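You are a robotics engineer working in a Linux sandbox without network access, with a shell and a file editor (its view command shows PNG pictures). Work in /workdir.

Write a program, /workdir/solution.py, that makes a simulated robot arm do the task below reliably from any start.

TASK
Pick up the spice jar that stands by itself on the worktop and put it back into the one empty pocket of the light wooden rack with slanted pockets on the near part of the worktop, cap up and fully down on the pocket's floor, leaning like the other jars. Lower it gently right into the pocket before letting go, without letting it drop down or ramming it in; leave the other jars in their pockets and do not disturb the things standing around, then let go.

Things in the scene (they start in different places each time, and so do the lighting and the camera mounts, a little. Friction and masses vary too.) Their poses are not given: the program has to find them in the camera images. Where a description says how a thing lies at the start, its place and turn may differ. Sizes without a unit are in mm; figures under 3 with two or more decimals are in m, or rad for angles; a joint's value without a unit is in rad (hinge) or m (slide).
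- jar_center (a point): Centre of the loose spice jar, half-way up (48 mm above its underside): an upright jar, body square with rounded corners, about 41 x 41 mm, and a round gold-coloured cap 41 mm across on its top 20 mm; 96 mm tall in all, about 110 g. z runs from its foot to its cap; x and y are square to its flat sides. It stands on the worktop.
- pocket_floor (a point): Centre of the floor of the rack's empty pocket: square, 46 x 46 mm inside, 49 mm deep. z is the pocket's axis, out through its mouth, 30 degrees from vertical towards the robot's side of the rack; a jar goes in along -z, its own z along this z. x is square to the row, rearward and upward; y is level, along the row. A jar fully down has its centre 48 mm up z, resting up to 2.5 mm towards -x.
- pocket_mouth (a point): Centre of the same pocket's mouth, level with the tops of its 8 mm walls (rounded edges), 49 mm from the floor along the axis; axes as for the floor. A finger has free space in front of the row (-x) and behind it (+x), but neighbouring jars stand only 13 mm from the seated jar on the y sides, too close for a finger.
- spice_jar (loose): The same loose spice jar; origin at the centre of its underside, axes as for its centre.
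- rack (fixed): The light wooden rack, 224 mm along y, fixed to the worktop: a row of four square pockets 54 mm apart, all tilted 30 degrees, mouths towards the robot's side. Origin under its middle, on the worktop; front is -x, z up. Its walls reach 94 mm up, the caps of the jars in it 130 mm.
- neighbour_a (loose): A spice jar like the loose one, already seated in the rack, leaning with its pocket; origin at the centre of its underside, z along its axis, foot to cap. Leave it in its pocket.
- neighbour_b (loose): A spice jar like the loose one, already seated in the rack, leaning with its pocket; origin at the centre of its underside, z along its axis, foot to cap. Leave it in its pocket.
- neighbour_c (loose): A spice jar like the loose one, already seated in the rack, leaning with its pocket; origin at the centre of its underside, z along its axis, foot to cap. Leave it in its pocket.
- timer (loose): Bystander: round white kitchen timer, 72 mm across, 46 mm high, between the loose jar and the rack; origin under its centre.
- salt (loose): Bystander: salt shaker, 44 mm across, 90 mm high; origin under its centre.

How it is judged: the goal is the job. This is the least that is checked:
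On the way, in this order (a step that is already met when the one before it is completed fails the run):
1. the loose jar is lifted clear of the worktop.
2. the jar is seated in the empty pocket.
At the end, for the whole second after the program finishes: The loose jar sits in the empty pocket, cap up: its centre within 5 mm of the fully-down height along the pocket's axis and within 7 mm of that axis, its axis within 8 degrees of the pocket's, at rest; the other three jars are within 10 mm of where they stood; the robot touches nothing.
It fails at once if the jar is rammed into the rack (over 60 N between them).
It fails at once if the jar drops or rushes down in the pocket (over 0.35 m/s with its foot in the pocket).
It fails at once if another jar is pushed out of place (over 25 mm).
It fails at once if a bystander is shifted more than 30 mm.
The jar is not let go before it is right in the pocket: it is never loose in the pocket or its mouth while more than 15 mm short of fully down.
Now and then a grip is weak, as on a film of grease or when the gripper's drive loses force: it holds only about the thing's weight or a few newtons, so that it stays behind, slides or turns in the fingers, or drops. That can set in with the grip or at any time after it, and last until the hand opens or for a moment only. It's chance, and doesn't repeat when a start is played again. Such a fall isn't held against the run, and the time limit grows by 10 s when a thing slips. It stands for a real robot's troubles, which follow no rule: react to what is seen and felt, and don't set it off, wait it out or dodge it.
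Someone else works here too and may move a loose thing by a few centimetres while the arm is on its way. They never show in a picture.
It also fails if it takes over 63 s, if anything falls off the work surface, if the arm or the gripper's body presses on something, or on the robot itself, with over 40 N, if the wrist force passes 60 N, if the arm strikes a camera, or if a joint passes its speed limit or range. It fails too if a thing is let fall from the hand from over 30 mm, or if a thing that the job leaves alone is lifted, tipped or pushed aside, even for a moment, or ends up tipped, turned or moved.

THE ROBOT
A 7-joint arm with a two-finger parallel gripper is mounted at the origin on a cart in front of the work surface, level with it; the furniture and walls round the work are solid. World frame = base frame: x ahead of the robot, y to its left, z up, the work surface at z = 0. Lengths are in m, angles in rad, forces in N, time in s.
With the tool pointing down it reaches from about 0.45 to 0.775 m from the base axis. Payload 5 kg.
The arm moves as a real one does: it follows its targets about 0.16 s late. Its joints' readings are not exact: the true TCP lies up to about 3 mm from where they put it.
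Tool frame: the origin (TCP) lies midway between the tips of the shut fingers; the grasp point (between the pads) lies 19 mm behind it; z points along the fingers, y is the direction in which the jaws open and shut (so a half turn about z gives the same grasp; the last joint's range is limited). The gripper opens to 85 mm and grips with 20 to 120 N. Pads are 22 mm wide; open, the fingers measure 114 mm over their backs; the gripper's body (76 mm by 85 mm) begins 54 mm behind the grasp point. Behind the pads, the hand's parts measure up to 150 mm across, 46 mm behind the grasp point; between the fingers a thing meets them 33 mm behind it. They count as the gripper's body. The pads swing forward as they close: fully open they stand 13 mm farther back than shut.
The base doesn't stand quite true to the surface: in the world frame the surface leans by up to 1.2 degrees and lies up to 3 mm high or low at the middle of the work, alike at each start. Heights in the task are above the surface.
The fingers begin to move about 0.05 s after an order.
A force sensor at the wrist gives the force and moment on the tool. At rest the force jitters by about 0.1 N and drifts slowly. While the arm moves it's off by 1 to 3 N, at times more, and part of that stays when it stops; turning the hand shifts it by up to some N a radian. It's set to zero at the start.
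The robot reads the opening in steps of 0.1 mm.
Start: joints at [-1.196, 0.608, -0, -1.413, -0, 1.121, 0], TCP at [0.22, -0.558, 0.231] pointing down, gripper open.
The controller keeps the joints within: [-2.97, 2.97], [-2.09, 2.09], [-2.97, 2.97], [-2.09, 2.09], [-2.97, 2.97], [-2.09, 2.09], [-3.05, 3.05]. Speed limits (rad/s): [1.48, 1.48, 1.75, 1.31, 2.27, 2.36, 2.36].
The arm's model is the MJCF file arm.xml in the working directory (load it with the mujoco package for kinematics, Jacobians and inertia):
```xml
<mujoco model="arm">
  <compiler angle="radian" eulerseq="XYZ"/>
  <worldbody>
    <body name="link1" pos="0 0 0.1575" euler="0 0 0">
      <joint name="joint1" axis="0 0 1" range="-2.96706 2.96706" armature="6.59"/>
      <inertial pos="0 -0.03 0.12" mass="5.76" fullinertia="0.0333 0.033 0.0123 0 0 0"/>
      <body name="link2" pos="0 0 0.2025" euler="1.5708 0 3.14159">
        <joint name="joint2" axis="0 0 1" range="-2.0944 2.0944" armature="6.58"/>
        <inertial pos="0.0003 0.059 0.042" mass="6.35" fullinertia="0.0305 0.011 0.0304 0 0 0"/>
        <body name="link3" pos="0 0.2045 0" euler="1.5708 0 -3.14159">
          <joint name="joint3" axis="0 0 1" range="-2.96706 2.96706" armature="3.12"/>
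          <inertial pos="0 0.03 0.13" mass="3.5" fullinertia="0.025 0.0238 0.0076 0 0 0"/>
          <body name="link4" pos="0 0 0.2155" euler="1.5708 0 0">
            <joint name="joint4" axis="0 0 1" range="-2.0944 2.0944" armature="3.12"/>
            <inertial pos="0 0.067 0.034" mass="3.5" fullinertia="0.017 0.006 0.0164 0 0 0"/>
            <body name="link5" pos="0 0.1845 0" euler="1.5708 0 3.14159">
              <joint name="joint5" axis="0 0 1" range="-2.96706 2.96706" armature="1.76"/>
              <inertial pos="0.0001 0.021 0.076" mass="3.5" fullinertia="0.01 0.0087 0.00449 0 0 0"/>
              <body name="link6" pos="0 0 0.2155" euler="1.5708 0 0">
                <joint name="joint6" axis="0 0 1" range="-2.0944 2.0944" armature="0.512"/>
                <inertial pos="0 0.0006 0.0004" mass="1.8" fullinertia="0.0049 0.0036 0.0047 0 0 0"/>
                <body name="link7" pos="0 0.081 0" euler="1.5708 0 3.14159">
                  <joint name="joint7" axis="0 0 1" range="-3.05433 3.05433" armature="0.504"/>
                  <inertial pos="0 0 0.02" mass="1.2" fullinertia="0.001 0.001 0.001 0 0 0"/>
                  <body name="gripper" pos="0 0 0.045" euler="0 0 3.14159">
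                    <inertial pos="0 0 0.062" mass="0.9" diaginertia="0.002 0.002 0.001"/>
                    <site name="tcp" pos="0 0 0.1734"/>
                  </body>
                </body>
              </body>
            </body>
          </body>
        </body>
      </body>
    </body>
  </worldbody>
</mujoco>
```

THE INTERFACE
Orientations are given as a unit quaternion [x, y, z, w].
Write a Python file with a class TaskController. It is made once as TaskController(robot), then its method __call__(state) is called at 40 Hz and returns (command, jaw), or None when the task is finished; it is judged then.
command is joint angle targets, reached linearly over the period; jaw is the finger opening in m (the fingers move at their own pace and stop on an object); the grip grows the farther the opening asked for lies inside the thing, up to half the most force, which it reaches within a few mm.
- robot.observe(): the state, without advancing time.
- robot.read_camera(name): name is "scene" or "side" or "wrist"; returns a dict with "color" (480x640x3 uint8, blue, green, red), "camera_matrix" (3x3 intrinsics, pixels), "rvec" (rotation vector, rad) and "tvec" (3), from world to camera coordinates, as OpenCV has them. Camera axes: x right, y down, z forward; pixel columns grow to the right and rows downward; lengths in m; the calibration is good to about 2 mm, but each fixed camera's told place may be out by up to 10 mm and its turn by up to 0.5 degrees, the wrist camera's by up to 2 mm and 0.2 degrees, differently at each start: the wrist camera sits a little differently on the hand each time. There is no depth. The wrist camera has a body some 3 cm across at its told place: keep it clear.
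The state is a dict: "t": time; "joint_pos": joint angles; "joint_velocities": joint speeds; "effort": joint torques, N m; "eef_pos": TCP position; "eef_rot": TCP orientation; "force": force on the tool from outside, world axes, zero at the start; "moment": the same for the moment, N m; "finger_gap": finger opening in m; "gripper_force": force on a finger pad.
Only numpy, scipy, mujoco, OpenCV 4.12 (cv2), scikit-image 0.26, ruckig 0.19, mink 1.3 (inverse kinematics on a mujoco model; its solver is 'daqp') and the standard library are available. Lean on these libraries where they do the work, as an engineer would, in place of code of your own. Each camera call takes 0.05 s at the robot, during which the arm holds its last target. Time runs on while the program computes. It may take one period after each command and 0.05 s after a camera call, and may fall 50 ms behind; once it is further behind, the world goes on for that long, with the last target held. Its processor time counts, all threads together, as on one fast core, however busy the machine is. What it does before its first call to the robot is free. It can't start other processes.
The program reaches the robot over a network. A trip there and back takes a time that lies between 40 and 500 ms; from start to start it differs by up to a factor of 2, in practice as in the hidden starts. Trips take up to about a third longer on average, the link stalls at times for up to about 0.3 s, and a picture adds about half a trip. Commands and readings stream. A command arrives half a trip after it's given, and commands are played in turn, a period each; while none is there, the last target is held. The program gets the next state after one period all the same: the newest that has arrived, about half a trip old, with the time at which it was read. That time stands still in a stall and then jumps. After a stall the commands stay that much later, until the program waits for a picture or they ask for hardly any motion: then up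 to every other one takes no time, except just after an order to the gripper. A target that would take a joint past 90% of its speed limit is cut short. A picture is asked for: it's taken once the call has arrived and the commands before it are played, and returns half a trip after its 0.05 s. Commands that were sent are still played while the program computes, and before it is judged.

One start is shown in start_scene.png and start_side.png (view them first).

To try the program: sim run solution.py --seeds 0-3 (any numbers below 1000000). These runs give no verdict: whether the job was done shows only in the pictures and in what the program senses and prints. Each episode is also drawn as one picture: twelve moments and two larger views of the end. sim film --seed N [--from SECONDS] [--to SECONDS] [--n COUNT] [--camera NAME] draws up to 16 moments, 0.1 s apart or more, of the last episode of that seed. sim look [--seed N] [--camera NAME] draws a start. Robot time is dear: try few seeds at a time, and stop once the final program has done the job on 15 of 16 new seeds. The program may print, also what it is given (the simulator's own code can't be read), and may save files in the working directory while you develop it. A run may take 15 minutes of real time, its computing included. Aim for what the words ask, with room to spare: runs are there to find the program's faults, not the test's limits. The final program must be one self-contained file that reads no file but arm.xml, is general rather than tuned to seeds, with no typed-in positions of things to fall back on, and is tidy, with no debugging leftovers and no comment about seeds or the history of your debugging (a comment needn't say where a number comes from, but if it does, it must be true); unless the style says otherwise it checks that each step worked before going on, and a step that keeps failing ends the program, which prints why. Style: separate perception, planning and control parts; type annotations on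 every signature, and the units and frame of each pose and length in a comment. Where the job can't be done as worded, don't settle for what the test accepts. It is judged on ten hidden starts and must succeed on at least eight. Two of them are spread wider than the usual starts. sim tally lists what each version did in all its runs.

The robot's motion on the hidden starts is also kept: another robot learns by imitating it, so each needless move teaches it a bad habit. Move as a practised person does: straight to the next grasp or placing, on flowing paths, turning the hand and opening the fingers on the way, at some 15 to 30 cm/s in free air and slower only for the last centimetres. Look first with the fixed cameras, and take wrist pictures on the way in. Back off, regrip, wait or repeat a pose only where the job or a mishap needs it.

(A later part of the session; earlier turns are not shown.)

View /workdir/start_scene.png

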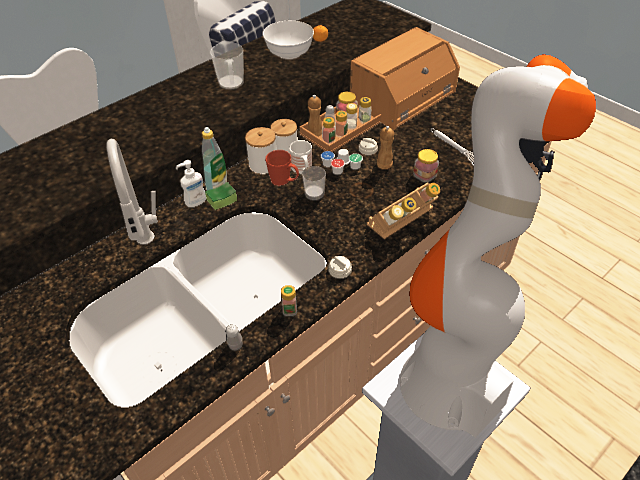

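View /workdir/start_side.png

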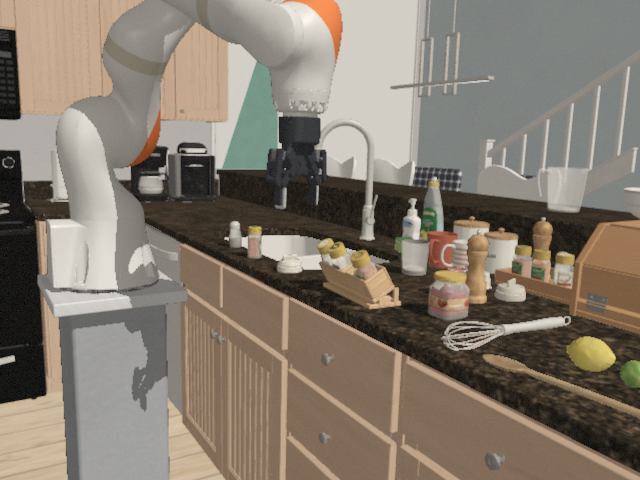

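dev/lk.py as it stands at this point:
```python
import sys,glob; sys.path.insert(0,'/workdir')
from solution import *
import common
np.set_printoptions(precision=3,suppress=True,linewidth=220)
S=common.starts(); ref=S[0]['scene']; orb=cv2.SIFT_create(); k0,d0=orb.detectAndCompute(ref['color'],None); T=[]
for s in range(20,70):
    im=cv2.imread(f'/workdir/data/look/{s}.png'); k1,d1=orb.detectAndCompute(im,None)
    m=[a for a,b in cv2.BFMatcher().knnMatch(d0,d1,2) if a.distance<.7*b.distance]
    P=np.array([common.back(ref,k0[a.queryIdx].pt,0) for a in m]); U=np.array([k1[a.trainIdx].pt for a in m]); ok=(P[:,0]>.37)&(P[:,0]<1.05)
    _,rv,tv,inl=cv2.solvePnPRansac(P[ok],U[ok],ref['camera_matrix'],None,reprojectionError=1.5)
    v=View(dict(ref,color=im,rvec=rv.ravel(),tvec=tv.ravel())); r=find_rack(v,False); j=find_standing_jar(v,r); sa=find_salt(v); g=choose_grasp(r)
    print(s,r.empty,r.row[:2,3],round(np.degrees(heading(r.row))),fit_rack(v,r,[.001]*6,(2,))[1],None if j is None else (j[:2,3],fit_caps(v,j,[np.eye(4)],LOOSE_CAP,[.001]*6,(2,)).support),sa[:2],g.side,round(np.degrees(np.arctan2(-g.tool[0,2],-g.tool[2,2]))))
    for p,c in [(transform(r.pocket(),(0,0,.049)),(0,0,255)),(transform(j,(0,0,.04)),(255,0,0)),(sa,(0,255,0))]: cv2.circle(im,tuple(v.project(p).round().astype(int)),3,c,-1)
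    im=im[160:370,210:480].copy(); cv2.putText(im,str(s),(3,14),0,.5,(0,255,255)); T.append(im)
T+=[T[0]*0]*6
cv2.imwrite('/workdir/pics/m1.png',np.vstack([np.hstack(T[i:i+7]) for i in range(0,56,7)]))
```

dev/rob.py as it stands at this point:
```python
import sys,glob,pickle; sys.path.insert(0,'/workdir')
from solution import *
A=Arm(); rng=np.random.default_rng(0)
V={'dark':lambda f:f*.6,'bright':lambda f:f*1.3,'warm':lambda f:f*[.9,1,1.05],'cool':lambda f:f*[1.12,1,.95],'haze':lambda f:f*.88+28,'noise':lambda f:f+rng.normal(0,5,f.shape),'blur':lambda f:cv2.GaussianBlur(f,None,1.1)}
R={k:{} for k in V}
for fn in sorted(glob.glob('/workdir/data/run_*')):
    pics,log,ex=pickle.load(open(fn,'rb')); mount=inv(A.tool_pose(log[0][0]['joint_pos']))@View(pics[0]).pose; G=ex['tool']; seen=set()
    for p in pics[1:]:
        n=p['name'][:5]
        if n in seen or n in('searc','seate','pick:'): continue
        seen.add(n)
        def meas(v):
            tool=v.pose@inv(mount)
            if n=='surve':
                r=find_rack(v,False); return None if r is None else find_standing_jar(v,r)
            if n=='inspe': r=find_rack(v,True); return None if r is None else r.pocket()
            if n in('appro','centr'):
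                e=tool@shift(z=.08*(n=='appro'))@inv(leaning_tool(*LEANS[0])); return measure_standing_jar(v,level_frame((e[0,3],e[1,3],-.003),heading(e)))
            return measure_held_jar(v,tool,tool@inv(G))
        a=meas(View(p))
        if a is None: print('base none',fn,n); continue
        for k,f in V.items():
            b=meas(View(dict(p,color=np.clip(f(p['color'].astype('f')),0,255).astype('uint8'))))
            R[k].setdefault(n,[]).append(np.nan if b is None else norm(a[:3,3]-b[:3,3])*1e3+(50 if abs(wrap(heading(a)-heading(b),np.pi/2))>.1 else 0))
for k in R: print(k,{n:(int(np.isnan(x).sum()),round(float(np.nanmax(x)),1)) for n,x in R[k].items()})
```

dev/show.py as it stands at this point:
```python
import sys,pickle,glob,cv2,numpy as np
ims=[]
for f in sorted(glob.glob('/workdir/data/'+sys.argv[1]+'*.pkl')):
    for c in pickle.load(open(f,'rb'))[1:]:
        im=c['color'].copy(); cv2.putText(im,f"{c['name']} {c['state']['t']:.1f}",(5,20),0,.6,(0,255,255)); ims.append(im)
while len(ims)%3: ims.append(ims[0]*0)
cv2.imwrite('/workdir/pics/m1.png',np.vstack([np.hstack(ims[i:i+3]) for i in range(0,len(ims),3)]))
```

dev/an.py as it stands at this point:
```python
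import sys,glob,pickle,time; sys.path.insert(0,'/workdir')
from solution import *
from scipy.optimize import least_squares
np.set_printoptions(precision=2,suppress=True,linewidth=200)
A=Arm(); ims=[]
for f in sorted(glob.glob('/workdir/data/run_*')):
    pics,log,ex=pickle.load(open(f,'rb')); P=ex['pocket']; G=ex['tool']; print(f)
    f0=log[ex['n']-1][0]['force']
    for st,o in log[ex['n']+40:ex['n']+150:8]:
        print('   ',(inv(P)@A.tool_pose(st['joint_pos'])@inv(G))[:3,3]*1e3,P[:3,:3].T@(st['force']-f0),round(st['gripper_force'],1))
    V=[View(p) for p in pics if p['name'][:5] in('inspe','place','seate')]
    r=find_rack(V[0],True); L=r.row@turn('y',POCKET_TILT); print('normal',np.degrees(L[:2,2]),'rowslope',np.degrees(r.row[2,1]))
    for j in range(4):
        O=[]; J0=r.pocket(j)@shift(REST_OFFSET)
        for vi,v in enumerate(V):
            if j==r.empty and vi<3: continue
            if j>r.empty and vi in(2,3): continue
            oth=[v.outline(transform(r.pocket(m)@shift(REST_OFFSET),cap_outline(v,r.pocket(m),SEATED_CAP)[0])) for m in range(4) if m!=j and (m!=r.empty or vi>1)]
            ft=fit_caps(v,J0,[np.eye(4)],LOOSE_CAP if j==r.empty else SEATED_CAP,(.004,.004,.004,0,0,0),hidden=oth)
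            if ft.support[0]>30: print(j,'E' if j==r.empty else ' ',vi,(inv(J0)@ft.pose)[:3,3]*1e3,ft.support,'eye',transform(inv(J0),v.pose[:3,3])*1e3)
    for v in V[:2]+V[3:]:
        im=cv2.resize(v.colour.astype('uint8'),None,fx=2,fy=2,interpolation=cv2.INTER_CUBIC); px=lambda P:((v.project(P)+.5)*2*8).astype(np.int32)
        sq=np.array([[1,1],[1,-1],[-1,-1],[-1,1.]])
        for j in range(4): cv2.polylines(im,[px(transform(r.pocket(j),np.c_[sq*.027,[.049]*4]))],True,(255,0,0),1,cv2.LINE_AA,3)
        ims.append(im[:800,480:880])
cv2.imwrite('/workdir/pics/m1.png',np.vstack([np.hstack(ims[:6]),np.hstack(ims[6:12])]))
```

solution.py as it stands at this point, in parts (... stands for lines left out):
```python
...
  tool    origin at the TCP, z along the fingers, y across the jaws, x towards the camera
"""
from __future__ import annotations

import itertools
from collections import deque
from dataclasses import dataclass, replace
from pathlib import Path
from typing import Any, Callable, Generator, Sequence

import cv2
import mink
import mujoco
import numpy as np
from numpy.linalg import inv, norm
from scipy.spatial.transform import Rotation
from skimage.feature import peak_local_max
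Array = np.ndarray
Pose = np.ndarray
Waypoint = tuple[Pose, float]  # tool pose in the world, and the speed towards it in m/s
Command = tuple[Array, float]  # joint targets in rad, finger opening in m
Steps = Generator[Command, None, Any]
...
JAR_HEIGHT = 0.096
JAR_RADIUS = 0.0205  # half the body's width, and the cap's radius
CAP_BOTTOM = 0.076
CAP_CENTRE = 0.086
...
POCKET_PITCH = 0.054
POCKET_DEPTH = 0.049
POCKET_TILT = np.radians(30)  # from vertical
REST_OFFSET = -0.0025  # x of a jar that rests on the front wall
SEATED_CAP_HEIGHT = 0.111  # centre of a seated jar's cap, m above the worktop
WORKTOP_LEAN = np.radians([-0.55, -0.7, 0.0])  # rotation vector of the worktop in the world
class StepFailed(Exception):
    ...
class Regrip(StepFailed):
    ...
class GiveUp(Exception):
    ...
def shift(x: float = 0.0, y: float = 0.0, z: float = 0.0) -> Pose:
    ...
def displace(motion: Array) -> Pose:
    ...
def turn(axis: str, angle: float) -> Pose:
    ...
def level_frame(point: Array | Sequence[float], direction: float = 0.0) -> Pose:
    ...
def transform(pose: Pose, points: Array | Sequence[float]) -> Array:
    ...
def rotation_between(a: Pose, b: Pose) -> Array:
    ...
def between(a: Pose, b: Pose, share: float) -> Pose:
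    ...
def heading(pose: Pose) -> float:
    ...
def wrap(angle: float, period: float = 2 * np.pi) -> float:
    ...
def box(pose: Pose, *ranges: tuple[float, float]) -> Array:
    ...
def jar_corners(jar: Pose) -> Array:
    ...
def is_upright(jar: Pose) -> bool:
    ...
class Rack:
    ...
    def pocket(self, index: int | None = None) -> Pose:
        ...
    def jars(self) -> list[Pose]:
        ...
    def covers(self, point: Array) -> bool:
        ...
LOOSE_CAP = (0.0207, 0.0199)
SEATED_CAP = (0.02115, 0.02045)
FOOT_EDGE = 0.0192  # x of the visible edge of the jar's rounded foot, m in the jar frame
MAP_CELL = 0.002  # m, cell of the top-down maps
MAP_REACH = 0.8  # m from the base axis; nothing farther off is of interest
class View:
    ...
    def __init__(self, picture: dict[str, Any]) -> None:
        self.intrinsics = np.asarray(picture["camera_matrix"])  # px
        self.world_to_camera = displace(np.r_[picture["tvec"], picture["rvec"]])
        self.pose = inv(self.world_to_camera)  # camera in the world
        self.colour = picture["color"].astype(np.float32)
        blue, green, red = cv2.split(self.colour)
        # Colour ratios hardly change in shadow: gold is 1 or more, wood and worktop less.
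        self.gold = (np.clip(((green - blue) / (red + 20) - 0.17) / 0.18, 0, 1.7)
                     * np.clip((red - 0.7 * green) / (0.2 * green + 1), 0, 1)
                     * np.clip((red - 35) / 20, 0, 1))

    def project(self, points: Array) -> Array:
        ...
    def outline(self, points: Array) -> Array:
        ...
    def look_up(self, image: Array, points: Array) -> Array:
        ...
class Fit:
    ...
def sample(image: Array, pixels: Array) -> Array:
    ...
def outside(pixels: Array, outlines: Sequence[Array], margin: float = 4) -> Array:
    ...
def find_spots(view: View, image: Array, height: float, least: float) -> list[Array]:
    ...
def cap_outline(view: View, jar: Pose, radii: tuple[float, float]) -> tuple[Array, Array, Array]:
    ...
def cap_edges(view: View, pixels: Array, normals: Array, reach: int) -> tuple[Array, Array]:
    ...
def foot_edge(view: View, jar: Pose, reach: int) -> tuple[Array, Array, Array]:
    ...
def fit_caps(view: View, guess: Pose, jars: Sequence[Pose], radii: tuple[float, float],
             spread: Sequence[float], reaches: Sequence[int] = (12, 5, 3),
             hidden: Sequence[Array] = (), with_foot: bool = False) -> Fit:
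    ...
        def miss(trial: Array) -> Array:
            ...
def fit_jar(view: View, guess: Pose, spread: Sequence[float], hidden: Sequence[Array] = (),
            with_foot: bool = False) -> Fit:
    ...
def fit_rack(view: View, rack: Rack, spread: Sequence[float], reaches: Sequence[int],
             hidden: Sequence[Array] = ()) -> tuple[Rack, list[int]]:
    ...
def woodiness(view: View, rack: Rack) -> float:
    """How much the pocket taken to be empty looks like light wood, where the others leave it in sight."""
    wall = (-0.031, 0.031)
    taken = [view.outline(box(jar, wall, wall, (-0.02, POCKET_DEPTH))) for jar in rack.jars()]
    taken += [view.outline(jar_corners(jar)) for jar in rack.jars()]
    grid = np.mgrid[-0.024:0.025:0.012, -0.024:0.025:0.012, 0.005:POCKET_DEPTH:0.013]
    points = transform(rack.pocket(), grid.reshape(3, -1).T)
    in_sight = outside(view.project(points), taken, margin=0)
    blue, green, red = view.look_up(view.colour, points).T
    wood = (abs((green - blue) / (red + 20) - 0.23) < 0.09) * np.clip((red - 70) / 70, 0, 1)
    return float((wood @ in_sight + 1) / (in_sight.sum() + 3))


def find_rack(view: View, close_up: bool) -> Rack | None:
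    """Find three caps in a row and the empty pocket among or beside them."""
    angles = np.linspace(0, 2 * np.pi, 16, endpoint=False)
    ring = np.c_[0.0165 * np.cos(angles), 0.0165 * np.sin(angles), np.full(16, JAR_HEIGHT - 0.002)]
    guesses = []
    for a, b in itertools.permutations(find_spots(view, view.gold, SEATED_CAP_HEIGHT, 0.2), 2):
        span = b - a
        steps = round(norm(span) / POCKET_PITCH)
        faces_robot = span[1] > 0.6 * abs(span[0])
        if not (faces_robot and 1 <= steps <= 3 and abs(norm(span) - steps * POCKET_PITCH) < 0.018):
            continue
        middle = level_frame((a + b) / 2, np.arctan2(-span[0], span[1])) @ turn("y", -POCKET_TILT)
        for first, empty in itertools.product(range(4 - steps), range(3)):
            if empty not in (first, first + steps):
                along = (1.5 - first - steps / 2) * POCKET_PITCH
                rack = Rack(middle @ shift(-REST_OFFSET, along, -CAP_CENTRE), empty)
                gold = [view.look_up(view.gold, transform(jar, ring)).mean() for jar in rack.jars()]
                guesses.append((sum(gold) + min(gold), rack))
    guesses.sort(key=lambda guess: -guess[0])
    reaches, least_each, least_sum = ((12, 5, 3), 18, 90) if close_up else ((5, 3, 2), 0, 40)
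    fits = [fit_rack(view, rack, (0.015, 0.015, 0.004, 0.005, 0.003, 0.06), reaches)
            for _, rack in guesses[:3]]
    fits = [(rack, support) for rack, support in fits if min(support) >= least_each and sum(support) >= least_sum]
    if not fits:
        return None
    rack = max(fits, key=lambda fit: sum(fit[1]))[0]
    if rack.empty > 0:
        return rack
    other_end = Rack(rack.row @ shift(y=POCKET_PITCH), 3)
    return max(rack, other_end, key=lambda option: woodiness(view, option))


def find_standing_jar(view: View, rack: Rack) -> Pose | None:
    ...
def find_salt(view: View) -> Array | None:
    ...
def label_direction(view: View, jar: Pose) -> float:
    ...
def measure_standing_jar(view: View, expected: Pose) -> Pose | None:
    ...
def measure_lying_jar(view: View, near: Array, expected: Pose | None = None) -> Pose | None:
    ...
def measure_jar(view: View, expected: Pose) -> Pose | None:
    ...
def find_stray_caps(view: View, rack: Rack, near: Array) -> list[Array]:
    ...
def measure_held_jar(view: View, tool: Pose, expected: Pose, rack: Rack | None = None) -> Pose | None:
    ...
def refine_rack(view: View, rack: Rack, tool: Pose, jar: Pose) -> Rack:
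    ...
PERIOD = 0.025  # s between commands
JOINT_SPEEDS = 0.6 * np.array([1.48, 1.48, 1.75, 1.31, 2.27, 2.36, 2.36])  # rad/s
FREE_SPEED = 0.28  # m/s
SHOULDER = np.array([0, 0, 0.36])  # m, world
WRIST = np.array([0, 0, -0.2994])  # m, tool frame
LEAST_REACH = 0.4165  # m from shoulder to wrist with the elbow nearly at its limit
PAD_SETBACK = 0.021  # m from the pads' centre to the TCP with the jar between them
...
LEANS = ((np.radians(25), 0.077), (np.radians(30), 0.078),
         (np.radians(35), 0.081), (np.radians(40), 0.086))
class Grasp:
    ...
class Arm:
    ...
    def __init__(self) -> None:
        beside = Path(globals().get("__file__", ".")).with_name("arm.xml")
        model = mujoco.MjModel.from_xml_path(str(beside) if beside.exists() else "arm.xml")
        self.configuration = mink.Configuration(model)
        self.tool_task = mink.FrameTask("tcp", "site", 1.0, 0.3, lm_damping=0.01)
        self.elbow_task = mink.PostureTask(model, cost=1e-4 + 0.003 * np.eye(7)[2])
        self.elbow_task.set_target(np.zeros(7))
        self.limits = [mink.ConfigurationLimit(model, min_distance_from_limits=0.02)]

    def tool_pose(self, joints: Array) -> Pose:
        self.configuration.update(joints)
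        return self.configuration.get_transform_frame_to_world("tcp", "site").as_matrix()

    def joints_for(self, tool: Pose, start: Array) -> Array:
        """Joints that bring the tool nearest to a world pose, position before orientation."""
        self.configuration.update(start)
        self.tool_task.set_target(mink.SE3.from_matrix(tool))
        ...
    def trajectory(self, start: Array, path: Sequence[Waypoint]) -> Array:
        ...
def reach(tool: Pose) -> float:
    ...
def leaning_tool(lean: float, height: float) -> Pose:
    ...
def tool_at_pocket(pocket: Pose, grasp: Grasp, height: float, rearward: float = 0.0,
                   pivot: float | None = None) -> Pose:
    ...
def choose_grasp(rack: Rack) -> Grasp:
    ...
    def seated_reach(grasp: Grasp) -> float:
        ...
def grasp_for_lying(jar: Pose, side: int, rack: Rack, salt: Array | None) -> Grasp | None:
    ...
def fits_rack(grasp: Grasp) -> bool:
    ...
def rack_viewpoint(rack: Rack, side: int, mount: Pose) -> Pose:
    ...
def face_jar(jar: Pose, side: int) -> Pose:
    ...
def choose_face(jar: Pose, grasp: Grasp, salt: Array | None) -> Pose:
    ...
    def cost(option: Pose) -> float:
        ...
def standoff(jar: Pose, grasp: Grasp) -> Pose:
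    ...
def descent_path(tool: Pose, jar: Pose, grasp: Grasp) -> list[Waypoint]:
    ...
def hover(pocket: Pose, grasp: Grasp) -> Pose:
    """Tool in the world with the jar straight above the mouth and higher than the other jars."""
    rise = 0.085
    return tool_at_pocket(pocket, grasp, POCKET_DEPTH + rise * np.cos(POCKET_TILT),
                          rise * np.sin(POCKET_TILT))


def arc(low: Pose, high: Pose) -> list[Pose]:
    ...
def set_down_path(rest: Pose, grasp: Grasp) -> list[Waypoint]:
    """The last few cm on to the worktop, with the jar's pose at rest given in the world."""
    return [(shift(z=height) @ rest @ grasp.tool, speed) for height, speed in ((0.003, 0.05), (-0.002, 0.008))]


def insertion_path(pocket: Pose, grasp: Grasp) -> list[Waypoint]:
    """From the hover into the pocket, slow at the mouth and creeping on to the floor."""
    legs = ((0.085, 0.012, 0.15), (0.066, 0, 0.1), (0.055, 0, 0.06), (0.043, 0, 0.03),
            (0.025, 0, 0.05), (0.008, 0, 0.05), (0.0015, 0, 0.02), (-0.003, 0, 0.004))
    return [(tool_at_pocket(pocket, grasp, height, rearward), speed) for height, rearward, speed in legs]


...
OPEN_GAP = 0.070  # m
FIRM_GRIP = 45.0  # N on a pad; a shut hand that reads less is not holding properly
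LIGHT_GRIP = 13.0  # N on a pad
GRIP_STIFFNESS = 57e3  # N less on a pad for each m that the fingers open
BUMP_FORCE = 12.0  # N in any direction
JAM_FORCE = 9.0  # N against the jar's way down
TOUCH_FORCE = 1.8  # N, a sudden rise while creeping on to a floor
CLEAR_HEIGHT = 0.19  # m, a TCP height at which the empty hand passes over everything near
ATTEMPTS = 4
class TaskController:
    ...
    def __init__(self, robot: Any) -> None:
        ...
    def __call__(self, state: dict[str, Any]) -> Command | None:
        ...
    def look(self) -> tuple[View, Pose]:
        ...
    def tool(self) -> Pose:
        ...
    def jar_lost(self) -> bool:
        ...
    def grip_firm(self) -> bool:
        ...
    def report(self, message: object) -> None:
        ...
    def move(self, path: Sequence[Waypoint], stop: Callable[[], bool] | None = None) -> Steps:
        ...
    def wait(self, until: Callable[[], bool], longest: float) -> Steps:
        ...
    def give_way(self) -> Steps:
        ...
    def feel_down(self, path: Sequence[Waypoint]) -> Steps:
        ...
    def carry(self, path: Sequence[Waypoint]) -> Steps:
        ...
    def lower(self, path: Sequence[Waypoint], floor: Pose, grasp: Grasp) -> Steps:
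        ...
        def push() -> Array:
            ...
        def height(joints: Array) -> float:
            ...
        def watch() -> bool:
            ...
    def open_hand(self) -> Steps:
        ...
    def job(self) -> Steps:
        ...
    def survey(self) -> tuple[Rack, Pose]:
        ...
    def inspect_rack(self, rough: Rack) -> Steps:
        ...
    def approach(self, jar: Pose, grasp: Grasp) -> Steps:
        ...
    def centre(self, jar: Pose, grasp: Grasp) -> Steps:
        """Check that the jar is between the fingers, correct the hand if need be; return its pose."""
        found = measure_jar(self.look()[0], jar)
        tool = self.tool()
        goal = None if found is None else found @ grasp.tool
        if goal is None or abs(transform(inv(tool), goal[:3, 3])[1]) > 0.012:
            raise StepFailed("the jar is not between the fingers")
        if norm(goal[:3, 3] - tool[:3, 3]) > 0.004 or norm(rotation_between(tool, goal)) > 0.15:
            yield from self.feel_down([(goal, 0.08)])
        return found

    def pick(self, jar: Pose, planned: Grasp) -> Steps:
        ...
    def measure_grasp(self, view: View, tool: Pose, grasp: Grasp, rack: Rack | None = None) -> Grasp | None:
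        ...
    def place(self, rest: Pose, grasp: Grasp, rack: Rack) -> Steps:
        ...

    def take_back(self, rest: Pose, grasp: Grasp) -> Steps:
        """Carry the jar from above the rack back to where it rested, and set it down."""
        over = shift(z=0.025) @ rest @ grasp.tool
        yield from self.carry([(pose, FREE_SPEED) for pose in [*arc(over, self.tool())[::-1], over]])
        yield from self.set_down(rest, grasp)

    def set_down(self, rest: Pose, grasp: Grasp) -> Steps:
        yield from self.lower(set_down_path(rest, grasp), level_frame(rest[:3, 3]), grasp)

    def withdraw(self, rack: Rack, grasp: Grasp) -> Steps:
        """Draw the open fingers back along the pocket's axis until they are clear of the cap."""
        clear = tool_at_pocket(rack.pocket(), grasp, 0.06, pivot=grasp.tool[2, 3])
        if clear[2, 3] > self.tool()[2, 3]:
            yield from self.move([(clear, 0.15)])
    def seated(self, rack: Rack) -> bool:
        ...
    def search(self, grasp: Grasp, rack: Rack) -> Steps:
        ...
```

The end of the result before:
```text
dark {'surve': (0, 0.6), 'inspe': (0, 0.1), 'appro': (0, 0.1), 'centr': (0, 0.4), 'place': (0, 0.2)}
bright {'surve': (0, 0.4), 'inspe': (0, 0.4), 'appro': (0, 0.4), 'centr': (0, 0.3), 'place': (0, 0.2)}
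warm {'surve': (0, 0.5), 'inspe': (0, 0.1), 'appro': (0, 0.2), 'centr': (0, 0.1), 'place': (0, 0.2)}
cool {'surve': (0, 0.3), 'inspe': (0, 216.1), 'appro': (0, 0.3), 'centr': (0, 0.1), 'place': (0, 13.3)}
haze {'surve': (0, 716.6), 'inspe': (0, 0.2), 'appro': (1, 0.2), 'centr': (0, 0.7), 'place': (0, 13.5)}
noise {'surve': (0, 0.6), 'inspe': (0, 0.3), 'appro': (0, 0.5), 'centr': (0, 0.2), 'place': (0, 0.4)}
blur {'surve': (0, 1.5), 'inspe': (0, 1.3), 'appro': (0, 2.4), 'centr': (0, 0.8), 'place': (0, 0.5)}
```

```bash
cd /workdir; python - <<'E'
s=open('solution.py').read()
def rep(a,b):
    global s
    assert a in s,a
    s=s.replace(a,b)
rep('''        self.colour = picture["color"].astype(np.float32)
''','''        haze = max(0.0, float(np.percentile(picture["color"][::4, ::4].min(axis=2), 1)) - 18)
        self.colour = np.maximum(picture["color"].astype(np.float32) - haze, 0)
''')
rep('''    wood = (abs((green - blue) / (red + 20) - 0.23) < 0.09) * np.clip((red - 70) / 70, 0, 1)
''','''    wood = (abs((green - blue) / (red + 20) - 0.21) < 0.12) * np.clip((red - 70) / 70, 0, 1)
''')
open('solution.py','w').write(s)
E
cd dev; sed -i 's|^            R\[k\].setdefault|            if b is None or norm(a[:3,3]-b[:3,3])>.0025: print(fn,n,k,None if b is None else ((inv(a)@b)[:3,3]*1e3).round(1), None if b is None else np.degrees(rotation_between(a,b)).round(1))\n&|' rob.py; python rob.py; python - <<'E'
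import sys,glob,pickle; sys.path.insert(0,'/workdir')
from solution import *
for fn in sorted(glob.glob('/workdir/data/run_*')):
    pics=pickle.load(open(fn,'rb'))[0]; v=View(pics[2]); r=find_rack(v,True)
    o=Rack(r.row@shift(y=.054*(1 if r.empty==0 else -1)),3-r.empty)
    print([int(np.percentile(p['color'][::4,::4].min(2),1)) for p in pics[:7]],r.empty,fit_rack(v,r,[.001]*6,(3,))[1],(round(woodiness(v,r),2),round(woodiness(v,o),2)) if r.empty in(0,3) else '')
E
```

```text
dark {'surve': (0, 0.6), 'inspe': (0, 0.1), 'appro': (0, 0.1), 'centr': (0, 0.4), 'place': (0, 0.2)}
bright {'surve': (0, 0.4), 'inspe': (0, 0.3), 'appro': (0, 0.4), 'centr': (0, 0.3), 'place': (0, 0.2)}
warm {'surve': (0, 0.5), 'inspe': (0, 0.2), 'appro': (0, 0.2), 'centr': (0, 0.1), 'place': (0, 0.2)}
cool {'surve': (0, 0.4), 'inspe': (0, 0.3), 'appro': (0, 0.2), 'centr': (0, 0.1), 'place': (0, 0.2)}
haze {'surve': (0, 0.3), 'inspe': (0, 0.0), 'appro': (0, 0.1), 'centr': (0, 0.3), 'place': (0, 0.2)}
noise {'surve': (0, 0.6), 'inspe': (0, 0.3), 'appro': (0, 0.4), 'centr': (0, 0.2), 'place': (0, 0.3)}
blur {'surve': (0, 1.5), 'inspe': (0, 1.2), 'appro': (0, 2.4), 'centr': (0, 0.8), 'place': (0, 0.6)}
[22, 17, 28, 18, 19, 21, 34] 0 [46, 33, 41] (0.88, 0.06)
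[20, 7, 24, 14, 17, 18, 27] 0 [48, 36, 43] (0.93, 0.05)
[21, 7, 26, 16, 16, 14, 28] 2 [52, 53, 54] 
[22, 8, 25, 20, 19, 19, 25] 3 [44, 39, 50] (0.96, 0.12)
[21, 10, 28, 18, 22, 23, 28] 2 [53, 52, 53] 
[17, 11, 22, 13, 15, 17, 11] 1 [51, 42, 41] 
[23, 7, 22, 16, 17, 15, 21] 0 [45, 33, 40] (0.87, 0.05)
[23, 7, 28, 21, 22, 22, 22] 0 [47, 38, 42] (0.97, 0.26)
[21, 17, 26, 18, 21, 22, 28] 1 [51, 43, 37] 
[23, 16, 29, 24, 28, 27, 26] 3 [54, 47, 46] (0.85, 0.03)
[21, 13, 23, 16, 17, 19, 13] 1 [53, 42, 40] 
[20, 8, 25, 22, 19, 25, 25] 3 [52, 47, 44] (0.92, 0.22)
[22, 12, 29, 26, 26, 26, 29] 2 [43, 44, 52] 
[18, 10, 23, 15, 18, 20, 27] 1 [53, 41, 40] 
[21, 6, 23, 15, 18, 18, 23] 3 [52, 44, 46] (0.81, 0.17)
[18, 10, 23, 16, 18, 22, 26] 0 [46, 33, 40] (0.97, 0.07)
```

```bash
cd /workdir; python - <<'E'
s=open('solution.py').read()
def rep(a,b):
    global s
    assert a in s,a
    s=s.replace(a,b)
rep('''        beside = Path(globals().get("__file__", ".")).with_name("arm.xml")
        model = mujoco.MjModel.from_xml_path(str(beside) if beside.exists() else "arm.xml")
''','''        model = mujoco.MjModel.from_xml_path("arm.xml")
''')
rep("from pathlib import Path\n","")
rep("if norm(goal[:3, 3] - tool[:3, 3]) > 0.004 or","if norm(goal[:3, 3] - tool[:3, 3]) > 0.003 or")
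open('solution.py','w').write(s)
E
awk 'length>110{print FILENAME": "FNR": "length}' solution.py; sed -n 20,330p solution.py
cd dev; python - <<'E'
import pickle,numpy as np,cv2
im=np.full((660,1400,3),255,'uint8')
for r,k in enumerate([315966,323243]):
    pics,log,ex=pickle.load(open(f'/workdir/data/run_{k}.pkl','rb')); t,i=np.unique([l[0]['t'] for l in log],return_index=True); P=np.array([log[j][0]['eef_pos'] for j in i]); v=np.linalg.norm(np.diff(P,axis=0),axis=1)/np.diff(t)
    for y in (0,.15,.3): cv2.line(im,(0,int(320+330*r-y*900)),(1400,int(320+330*r-y*900)),(200,200,200))
    cv2.polylines(im,[np.c_[t[1:]*90,320+330*r-v*900].astype(np.int32)],False,(255,0,0)); cv2.polylines(im,[np.c_[t*90,320+330*r-P[:,2]*900].astype(np.int32)],False,(0,0,255))
cv2.imwrite('/workdir/pics/m1.png',im)
E
```

View /workdir/pics/m1.png

```text
solution.py: 364: 114
solution.py: 657: 111
from typing import Any, Callable, Generator, Sequence

import cv2
import mink
import mujoco
import numpy as np
from numpy.linalg import inv, norm
from scipy.spatial.transform import Rotation
from skimage.feature import peak_local_max

Array = np.ndarray
Pose = np.ndarray
Waypoint = tuple[Pose, float]  # tool pose in the world, and the speed towards it in m/s
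Command = tuple[Array, float]  # joint targets in rad, finger opening in m
Steps = Generator[Command, None, Any]

# The jar, m in the jar frame.
JAR_HEIGHT = 0.096
JAR_RADIUS = 0.0205  # half the body's width, and the cap's radius
CAP_BOTTOM = 0.076
CAP_CENTRE = 0.086

# The rack, m in the pocket frame.
POCKET_PITCH = 0.054
POCKET_DEPTH = 0.049
POCKET_TILT = np.radians(30)  # from vertical
REST_OFFSET = -0.0025  # x of a jar that rests on the front wall
SEATED_CAP_HEIGHT = 0.111  # centre of a seated jar's cap, m above the worktop

WORKTOP_LEAN = np.radians([-0.55, -0.7, 0.0])  # rotation vector of the worktop in the world


class StepFailed(Exception):
    """A step went wrong in a way that a new attempt may put right."""


class Regrip(StepFailed):
    """The grip was no good; the jar rests on the worktop between the fingers."""


class GiveUp(Exception):
    """The job cannot be finished."""


# --------------------------------------------------------------------------- geometry

def shift(x: float = 0.0, y: float = 0.0, z: float = 0.0) -> Pose:
    pose = np.eye(4)
    pose[:3, 3] = x, y, z
    return pose


def displace(motion: Array) -> Pose:
    """The pose with translation motion[:3] (m) and rotation vector motion[3:] (rad)."""
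    pose = shift(*motion[:3])
    pose[:3, :3] = cv2.Rodrigues(np.asarray(motion[3:], float))[0]
    return pose


def turn(axis: str, angle: float) -> Pose:
    return displace(np.r_[0, 0, 0, angle * np.eye(3)["xyz".index(axis)]])


def level_frame(point: Array | Sequence[float], direction: float = 0.0) -> Pose:
    """A frame parallel to the worktop at a world point (m), its x in a direction (rad)."""
    return displace(np.r_[point, WORKTOP_LEAN]) @ turn("z", direction)


def transform(pose: Pose, points: Array | Sequence[float]) -> Array:
    return np.asarray(points) @ pose[:3, :3].T + pose[:3, 3]


def rotation_between(a: Pose, b: Pose) -> Array:
    """Rotation vector from pose a to pose b, rad in the frame of a."""
    return Rotation.from_matrix(a[:3, :3].T @ b[:3, :3]).as_rotvec()


def between(a: Pose, b: Pose, share: float) -> Pose:
    """The pose a share of the straight way from a to b."""
    return a @ displace(share * np.r_[transform(inv(a), b[:3, 3]), rotation_between(a, b)])


def heading(pose: Pose) -> float:
    """Direction of a pose's x axis about the z axis of the frame it is given in, rad."""
    return float(np.arctan2(pose[1, 0], pose[0, 0]))


def wrap(angle: float, period: float = 2 * np.pi) -> float:
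    return (angle + period / 2) % period - period / 2


def box(pose: Pose, *ranges: tuple[float, float]) -> Array:
    """World corners of a box given by its x, y and z ranges, m in the frame of the pose."""
    return transform(pose, np.array(list(itertools.product(*ranges))))


def jar_corners(jar: Pose) -> Array:
    """World corners of the box that encloses a jar."""
    return box(jar, (-JAR_RADIUS, JAR_RADIUS), (-JAR_RADIUS, JAR_RADIUS), (0, JAR_HEIGHT))


def is_upright(jar: Pose) -> bool:
    return jar[2, 2] > 0.7


@dataclass(frozen=True)
class Rack:
    row: Pose  # row frame in the world
    empty: int  # the empty pocket, counted from 0 along the row's y

    def pocket(self, index: int | None = None) -> Pose:
        """A pocket's frame in the world, by default that of the empty one."""
        return self.row @ shift(y=((self.empty if index is None else index) - 1.5) * POCKET_PITCH)

    def jars(self) -> list[Pose]:
        """The three seated jars in the world."""
        return [self.pocket(i) @ shift(REST_OFFSET) for i in range(4) if i != self.empty]

    def covers(self, point: Array) -> bool:
        """Whether a world point (m) lies in, over or close beside the row of pockets."""
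        x, y, _ = transform(inv(self.row), point)
        return abs(x) < 0.06 and abs(y) < 0.15


# ------------------------------------------------------------------------- perception

# Outline of a cap as the camera sees it: radius at its bottom and at its top, m.
LOOSE_CAP = (0.0207, 0.0199)
SEATED_CAP = (0.02115, 0.02045)
FOOT_EDGE = 0.0192  # x of the visible edge of the jar's rounded foot, m in the jar frame
MAP_CELL = 0.002  # m, cell of the top-down maps
MAP_REACH = 0.8  # m from the base axis; nothing farther off is of interest


class View:
    """One picture with its calibration."""

    def __init__(self, picture: dict[str, Any]) -> None:
        self.intrinsics = np.asarray(picture["camera_matrix"])  # px
        self.world_to_camera = displace(np.r_[picture["tvec"], picture["rvec"]])
        self.pose = inv(self.world_to_camera)  # camera in the world
        haze = max(0.0, float(np.percentile(picture["color"][::4, ::4].min(axis=2), 1)) - 18)
        self.colour = np.maximum(picture["color"].astype(np.float32) - haze, 0)
        blue, green, red = cv2.split(self.colour)
        # Colour ratios hardly change in shadow: gold is 1 or more, wood and worktop less.
        self.gold = (np.clip(((green - blue) / (red + 20) - 0.17) / 0.18, 0, 1.7)
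                     * np.clip((red - 0.7 * green) / (0.2 * green + 1), 0, 1)
                     * np.clip((red - 35) / 20, 0, 1))

    def project(self, points: Array) -> Array:
        """Pixels of world points."""
        rays = transform(self.world_to_camera, points) @ self.intrinsics.T
        return rays[..., :2] / np.maximum(rays[..., 2:], 1e-3)

    def outline(self, points: Array) -> Array:
        """Convex outline of world points, px."""
        return cv2.convexHull(self.project(points).astype(np.float32))

    def look_up(self, image: Array, points: Array) -> Array:
        """Values of one of this view's images at a list or a grid of world points."""
        pixels = self.project(points)
        return sample(image, pixels) if pixels.ndim == 3 else sample(image, pixels[None])[0]


@dataclass(frozen=True)
class Fit:
    pose: Pose  # the fitted body in the world
    support: list[int]  # for each cap, how many of its 54 outline points lie on an edge


def sample(image: Array, pixels: Array) -> Array:
    return cv2.remap(image, pixels.astype(np.float32), None, cv2.INTER_LINEAR)


def outside(pixels: Array, outlines: Sequence[Array], margin: float = 4) -> Array:
    """Which pixels lie more than a margin (px) outside all the outlines."""
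    return np.array([all(cv2.pointPolygonTest(o, p, True) < -margin for o in outlines)
                     for p in pixels.tolist()])


def find_spots(view: View, image: Array, height: float, least: float) -> list[Array]:
    """World points at a height (m) where the image has a jar-sized spot, strongest first."""
    x, y = np.mgrid[0.25:MAP_REACH + 0.04:MAP_CELL, -0.7:0.7:MAP_CELL]
    grid = np.dstack([x, y, np.full_like(x, height)])
    radius = np.hypot(*np.mgrid[-16:17, -16:17]) * MAP_CELL
    spot = (radius > 0.012) & (radius < JAR_RADIUS)
    surround = (radius > 0.026) & (radius < 0.032)
    kernel = (spot / spot.sum() - surround / surround.sum()).astype(np.float32)
    score = cv2.filter2D(view.look_up(image, grid), -1, kernel)
    score[np.hypot(x, y) > MAP_REACH] = 0
    peaks = peak_local_max(score, min_distance=12, threshold_abs=least, num_peaks=12)
    return [grid[i, j] for i, j in peaks]


def cap_outline(view: View, jar: Pose, radii: tuple[float, float]) -> tuple[Array, Array, Array]:
    """A cap's silhouette: points (m, jar frame), their pixels and outward image normals."""
    eye = transform(inv(jar), view.pose[:3, 3])
    facing = np.arccos(min(1.0, JAR_RADIUS / norm(eye[:2])))  # half the arc that faces the eye
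    rim = np.linspace(-np.pi, np.pi, 48, endpoint=False)
    on_top = abs(rim) >= facing
    if eye[2] < JAR_HEIGHT:  # the top is out of sight, so its near edge is the outline
        rim[on_top] = np.linspace(-facing, facing, on_top.sum())
    level = np.r_[on_top, np.tile([0.25, 0.5, 0.75], 2)]
    angle = np.r_[rim, np.repeat([-facing, facing], 3)] + np.arctan2(eye[1], eye[0])
    radial = np.c_[np.cos(angle), np.sin(angle), np.zeros_like(angle)]
    points = radial * np.interp(level, [0, 1], radii)[:, None]
    points[:, 2] = np.interp(level, [0, 1], [CAP_BOTTOM, JAR_HEIGHT])
    tangents = np.cross([0, 0, 1], radial)
    tangents[len(rim):] = 0, 0, 1
    pixels = view.project(transform(jar, points))
    along = view.project(transform(jar, points + 1e-4 * tangents)) - pixels
    normals = along[:, ::-1] * [1, -1] / (norm(along, axis=1, keepdims=True) + 1e-12)
    normals *= np.sign(np.sum(normals * (pixels - pixels.mean(0)), 1))[:, None]
    return points, pixels, normals


def cap_edges(view: View, pixels: Array, normals: Array, reach: int) -> tuple[Array, Array]:
    """Where the gold ends along each normal, within a reach (px), and whether it does."""
    offsets = np.arange(-reach - 3, reach + 3.01, 0.5)
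    gold = sample(view.gold, pixels[:, None] + offsets[:, None] * normals[:, None])
    drop = cv2.filter2D(gold, -1, np.r_[np.ones(6), 0, -np.ones(6)][None] / 6)[:, 6:-6]
    offsets = offsets[6:-6]
    best = np.argmax(drop - 0.1 * abs(offsets) / reach, axis=1)
    found = drop[np.arange(len(best)), best] > 0.25
    # The exact edge is where the colour is half-way between the inside and the outside.
    across = offsets[best][:, None] + np.linspace(-2.5, 2.5, 21)
    colour = sample(view.colour, pixels[:, None] + across[..., None] * normals[:, None])
    inner, outer = colour[:, :3].mean(1), colour[:, -3:].mean(1)
    share = np.einsum("nsc,nc->ns", colour - outer[:, None], inner - outer)
    share = np.clip(share / (np.sum((inner - outer) ** 2, 1)[:, None] + 1), 0, 1)
    edges = pixels + (offsets[best] + 5.25 * (share.mean(1) - 0.5))[:, None] * normals
    size = np.array(view.gold.shape[::-1])
    return edges, found & (edges > 4).all(1) & (edges < size - 5).all(1)


def foot_edge(view: View, jar: Pose, reach: int) -> tuple[Array, Array, Array]:
    """The foot's edge on the jar's +x side: points (m, jar frame), found pixels, normals.

    All three are empty if there is no clear edge within the reach (px).
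    """
    points = np.c_[np.full(15, FOOT_EDGE), np.linspace(-0.009, 0.009, 15), np.zeros(15)]
    pixels = view.project(transform(jar, points))
    normal = (pixels[-1] - pixels[0])[::-1] * [1, -1]
    normal *= np.sign(normal @ (pixels[0] - view.project(jar[:3, 3]))) / norm(normal)
    offsets = np.arange(-reach - 1, reach + 1.01, 0.25)
    blue = sample(view.colour, pixels[:, None] + offsets[:, None] * normal)[..., 0]
    step = abs(np.median(blue[:, 8:] - blue[:, :-8], axis=0))
    peaks = peak_local_max(step, min_distance=4, threshold_abs=10, threshold_rel=0.4)[:, 0]
    if not len(peaks):
        return np.empty((0, 3)), np.empty((0, 2)), np.empty((0, 2))
    offset = min(offsets[4:-4][peaks], key=abs)
    return points, pixels + offset * normal, np.tile(normal, (len(points), 1))


def fit_caps(view: View, guess: Pose, jars: Sequence[Pose], radii: tuple[float, float],
             spread: Sequence[float], reaches: Sequence[int] = (12, 5, 3),
             hidden: Sequence[Array] = (), with_foot: bool = False) -> Fit:
    """Move a rigid body, on which the jars are posed, until their caps match the picture.

    The spread is the guess's uncertainty along (m) and about (rad) its own axes. Edges are
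    sought within each of the reaches (px) in turn, but not inside the hidden outlines (px).
    """
    spread = np.asarray(spread)
    state = np.zeros(6)  # displacement of the body, in units of the spread
    for reach in reaches:
        body = guess @ displace(state * spread)
        outlines = [cap_outline(view, body @ jar, radii) for jar in jars]
        hulls = [cv2.convexHull(pixels.astype(np.float32)) for _, pixels, _ in outlines]
        matches = []
        for i, (jar, (points, pixels, normals)) in enumerate(zip(jars, outlines)):
            edges, found = cap_edges(view, pixels, normals, reach)
            found &= outside(pixels, [*hidden, *hulls[:i], *hulls[i + 1:]])
            matches.append((transform(jar, points[found]), edges[found], normals[found]))
        if with_foot and reach < reaches[0]:
            points, edges, normals = foot_edge(view, body @ jars[0], 2 * reach)
            matches.append((transform(jars[0], points), edges, normals))
        points, edges, normals = map(np.vstack, zip(*matches))

        def miss(trial: Array) -> Array:
            pixels = view.project(transform(guess @ displace(trial * spread), points))
            return np.sum((pixels - edges) * normals, axis=1)

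        # Gauss-Newton with the guess as a prior and ever less tolerance of outliers.
        for tolerance in reach / np.array([1.5, 3, 4, 5]):
            error = miss(state)
            slope = np.array([(miss(state + d) - error) / 1e-3 for d in 1e-3 * np.eye(6)])
            weighted = slope * 2 / (1 + (error / tolerance) ** 2)
            state = state - np.linalg.solve(weighted @ slope.T + np.eye(6), weighted @ error + state)
    on_edge = np.split(abs(miss(state)) < 1.2, np.cumsum([len(m[0]) for m in matches]))
    return Fit(guess @ displace(state * spread), [int(part.sum()) for part in on_edge[:len(jars)]])


def fit_jar(view: View, guess: Pose, spread: Sequence[float], hidden: Sequence[Array] = (),
            with_foot: bool = False) -> Fit:
    """Fit the loose jar; the spread is that of its cap's centre, in the jar's axes."""
    fit = fit_caps(view, guess @ shift(z=CAP_CENTRE), [shift(z=-CAP_CENTRE)], LOOSE_CAP, spread,
                   hidden=hidden, with_foot=with_foot)
    return replace(fit, pose=fit.pose @ shift(z=-CAP_CENTRE))


def fit_rack(view: View, rack: Rack, spread: Sequence[float], reaches: Sequence[int],
             hidden: Sequence[Array] = ()) -> tuple[Rack, list[int]]:
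    """Fit the rack by its three caps; the spread is that of their middle, in level axes."""
    middle = rack.row @ shift(z=CAP_CENTRE) @ turn("y", POCKET_TILT)
    jars = [inv(middle) @ jar for jar in rack.jars()]
    fit = fit_caps(view, middle, jars, SEATED_CAP, spread, reaches, hidden)
    return replace(rack, row=fit.pose @ inv(middle) @ rack.row), fit.support


def woodiness(view: View, rack: Rack) -> float:
    """How much the pocket taken to be empty looks like light wood, where the others leave it in sight."""
```

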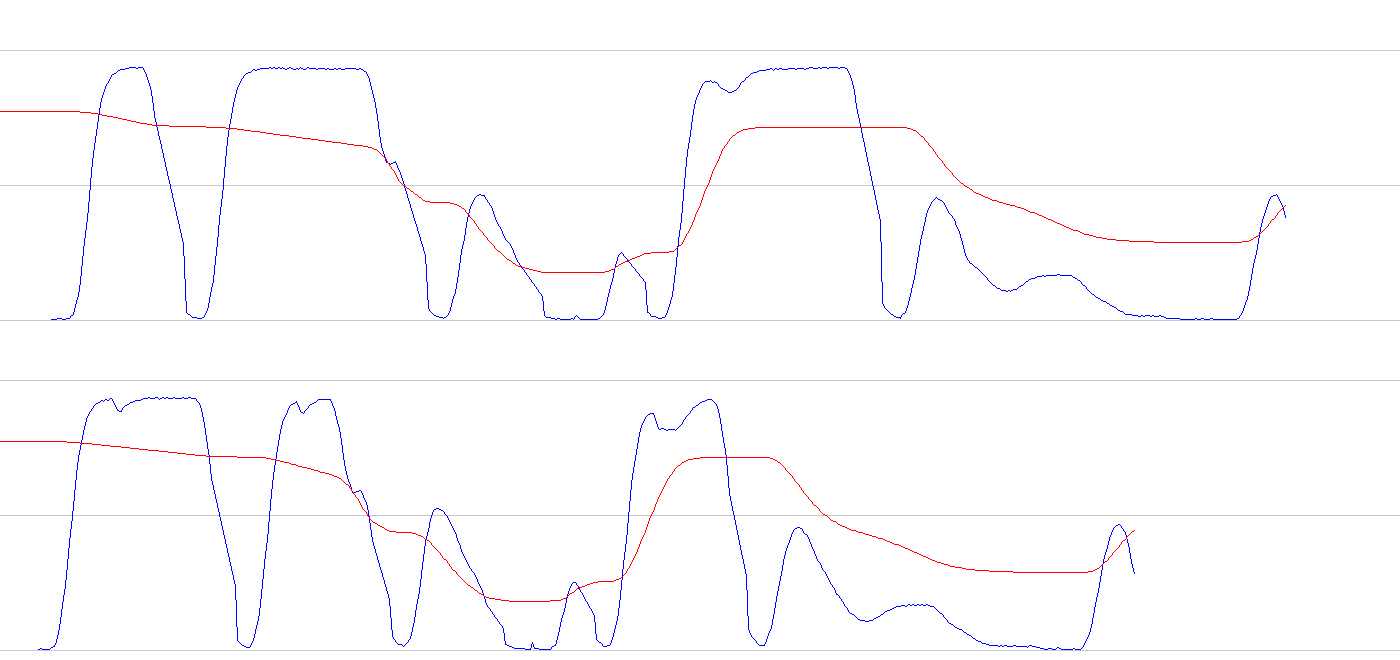

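```bash
cd /workdir; cp solution.py dev/old.py; python - <<'E'
import re
s=open('solution.py').read()
def rep(a,b):
    global s
    assert a in s,a
    s=s.replace(a,b)
i=s.index("        # Gauss-Newton"); j=s.index("    on_edge =")
s=s[:i]+'''        def residuals(trial: Array) -> Array:
            """A Cauchy loss on the edges, which forgives outliers, and a plain one on the guess."""
            error = miss(trial) / (reach / 4)
            return np.r_[reach / 4 * np.sign(error) * np.sqrt(2 * np.log1p(error ** 2)), trial]

        state = least_squares(residuals, state, ftol=1e-3, max_nfev=10).x
'''+s[j:]
rep("from scipy.spatial","from scipy.optimize import least_squares\nfrom scipy.spatial")
rep('''        def miss(trial: Array) -> Array:
''','''        def miss(trial: Array) -> Array:
            """How far each outline point lies from its edge, px."""
''')
s=re.sub(r"(?<![_\w])reach\((?=tool|rack)","wrist_reach(",s)
rep('''z: float = 0.0) -> Pose:
''','''z: float = 0.0) -> Pose:
    """A pure translation, m."""
''')
rep('''angle: float) -> Pose:
    return displace(''','''angle: float) -> Pose:
    """A pure rotation about "x", "y" or "z", rad."""
    return displace(''')
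rep('''Sequence[float]) -> Array:
    return np.asarray(points)''','''Sequence[float]) -> Array:
    """Points (m) given in a pose's frame, in the frame that the pose is given in."""
    return np.asarray(points)''')
rep('''    def tool_pose(self, joints: Array) -> Pose:
''','''    def tool_pose(self, joints: Array) -> Pose:
        """The tool in the world for joint angles in rad."""
''')
rep('''    def set_down(self, rest: Pose, grasp: Grasp) -> Steps:
''','''    def set_down(self, rest: Pose, grasp: Grasp) -> Steps:
        """Lower the jar on to the worktop, into the world pose in which it rested."""
''')
rep('''    return [(shift(z=height) @ rest @ grasp.tool, speed) for height, speed in ((0.003, 0.05), (-0.002, 0.008))]
''','''    legs = ((0.003, 0.05), (-0.002, 0.008))  # m above the worktop, m/s
    return [(shift(z=height) @ rest @ grasp.tool, speed) for height, speed in legs]
''')
rep('''    legs = ((0.085''','''    # Height and rearward offset of the foot (m, pocket frame), and speed (m/s).
    legs = ((0.085''')
rep('''    reaches, least_each, least_sum = ((12, 5, 3), 18, 90) if close_up else ((5, 3, 2), 0, 40)
''','''    reaches, least_each, least_sum = ((12, 5, 3), 18, 90) if close_up else ((5, 3, 2), 0, 40)
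''')
rep('''    fits = [(rack, support) for rack, support in fits if min(support) >= least_each and sum(support) >= least_sum]
''','''    fits = [fit for fit in fits if min(fit[1]) >= least_each and sum(fit[1]) >= least_sum]
''')
rep('''    rise = 0.085
''','''    rise = 0.085  # m, of the foot above the mouth's centre
''')
rep('''    if rack.empty > 0:
        return rack
''','''    if rack.empty > 0:
        return rack
    # With three caps side by side, only the wood tells at which end the empty pocket is.
''')
open('solution.py','w').write(s)
w=open('dev/wrap.in').read(); open('dev/wrap.in','w').write(w.replace("round(reach(","round(wrist_reach("))
E
grep -n "reach(" solution.py; awk 'length>110{print FNR": "length}' solution.py; cd dev; cat > cmp.py <<'E'
import sys,glob,pickle,time; sys.path.insert(0,'/workdir')
import solution as N, old as O
from solution import *
cv2.setNumThreads(1); A=Arm(); R={}
for fn in sorted(glob.glob('/workdir/data/run_*')):
    pics,log,ex=pickle.load(open(fn,'rb')); mount=inv(A.tool_pose(log[0][0]['joint_pos']))@View(pics[0]).pose; G=ex['tool']
    for p in pics[1:]:
        n=p['name'][:5]; v=View(p); tool=v.pose@inv(mount)
        if n=='place' and tool[2,3]<.16: n='low'
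        if n=='searc': continue
        def meas(M):
            if n=='surve': return M.find_standing_jar(v,M.find_rack(v,False))
            if n=='inspe': return M.find_rack(v,True).pocket()
            if n in('appro','centr'):
                e=tool@shift(z=.08*(n=='appro'))@inv(leaning_tool(*LEANS[0])); return M.measure_standing_jar(v,level_frame((e[0,3],e[1,3],-.003),heading(e)))
            if n=='seate': return M.measure_held_jar(v,tool,r.pocket()@shift(-.0025),r)
            return M.measure_held_jar(v,tool,tool@inv(G),r if n=='low' else None)
        if n=='inspe': r=O.find_rack(v,True)
        t=time.time();a=meas(O);t1=time.time();b=meas(N);t2=time.time()
        d=0 if a is None and b is None else 99 if a is None or b is None else norm(a[:3,3]-b[:3,3])*1e3
        if d>.6: print(fn,n,d,a is None,b is None)
        R.setdefault(n,[]).append((d,t1-t,t2-t1))
for n,x in R.items(): print(n,np.max(x,0).round(3),np.mean(x,0).round(3))
E
python cmp.py; python rob.py; python lk.py | awk '{print $1,$2}' | tr '\n' ';'
```

```text
548:def wrist_reach(tool: Pose) -> float:
569:        if wrist_reach(tool) > LEAST_REACH:
576:    def seated_reach(grasp: Grasp) -> float:
577:        return wrist_reach(rack.pocket() @ turn("z", grasp.side * np.pi / 2) @ grasp.tool)
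580:    roomy = [grasp for grasp in options if seated_reach(grasp) > LEAST_REACH + 0.008]
592:    return None if blocked or wrist_reach(tool) < LEAST_REACH else grasp
622:        too_near = max(0.0, LEAST_REACH + 0.004 - wrist_reach(tool))
20 0;21 0;22 1;23 0;24 3;25 1;26 1;27 0;28 3;29 1;30 0;31 2;32 1;33 1;34 1;35 1;36 0;37 0;38 2;39 2;40 0;41 0;42 1;43 1;44 0;45 2;46 3;47 3;48 1;49 3;50 2;51 3;52 1;53 0;54 1;55 3;56 1;57 0;58 2;59 0;60 3;61 2;62 3;63 3;64 3;65 2;66 1;67 1;68 3;69 3;
Traceback (most recent call last):
  File "/workdir/dev/cmp.py", line 4, in <module>
    cv2.setNumThreads(1); A=Arm(); R={}
                            ~~~^^
  File "/workdir/solution.py", line 504, in __init__
    model = mujoco.MjModel.from_xml_path("arm.xml")
ValueError: ParseXML: Error opening file 'arm.xml'
Traceback (most recent call last):
  File "/workdir/dev/rob.py", line 3, in <module>
    A=Arm(); rng=np.random.default_rng(0)
  File "/workdir/solution.py", line 504, in __init__
    model = mujoco.MjModel.from_xml_path("arm.xml")
ValueError: ParseXML: Error opening file 'arm.xml'
```

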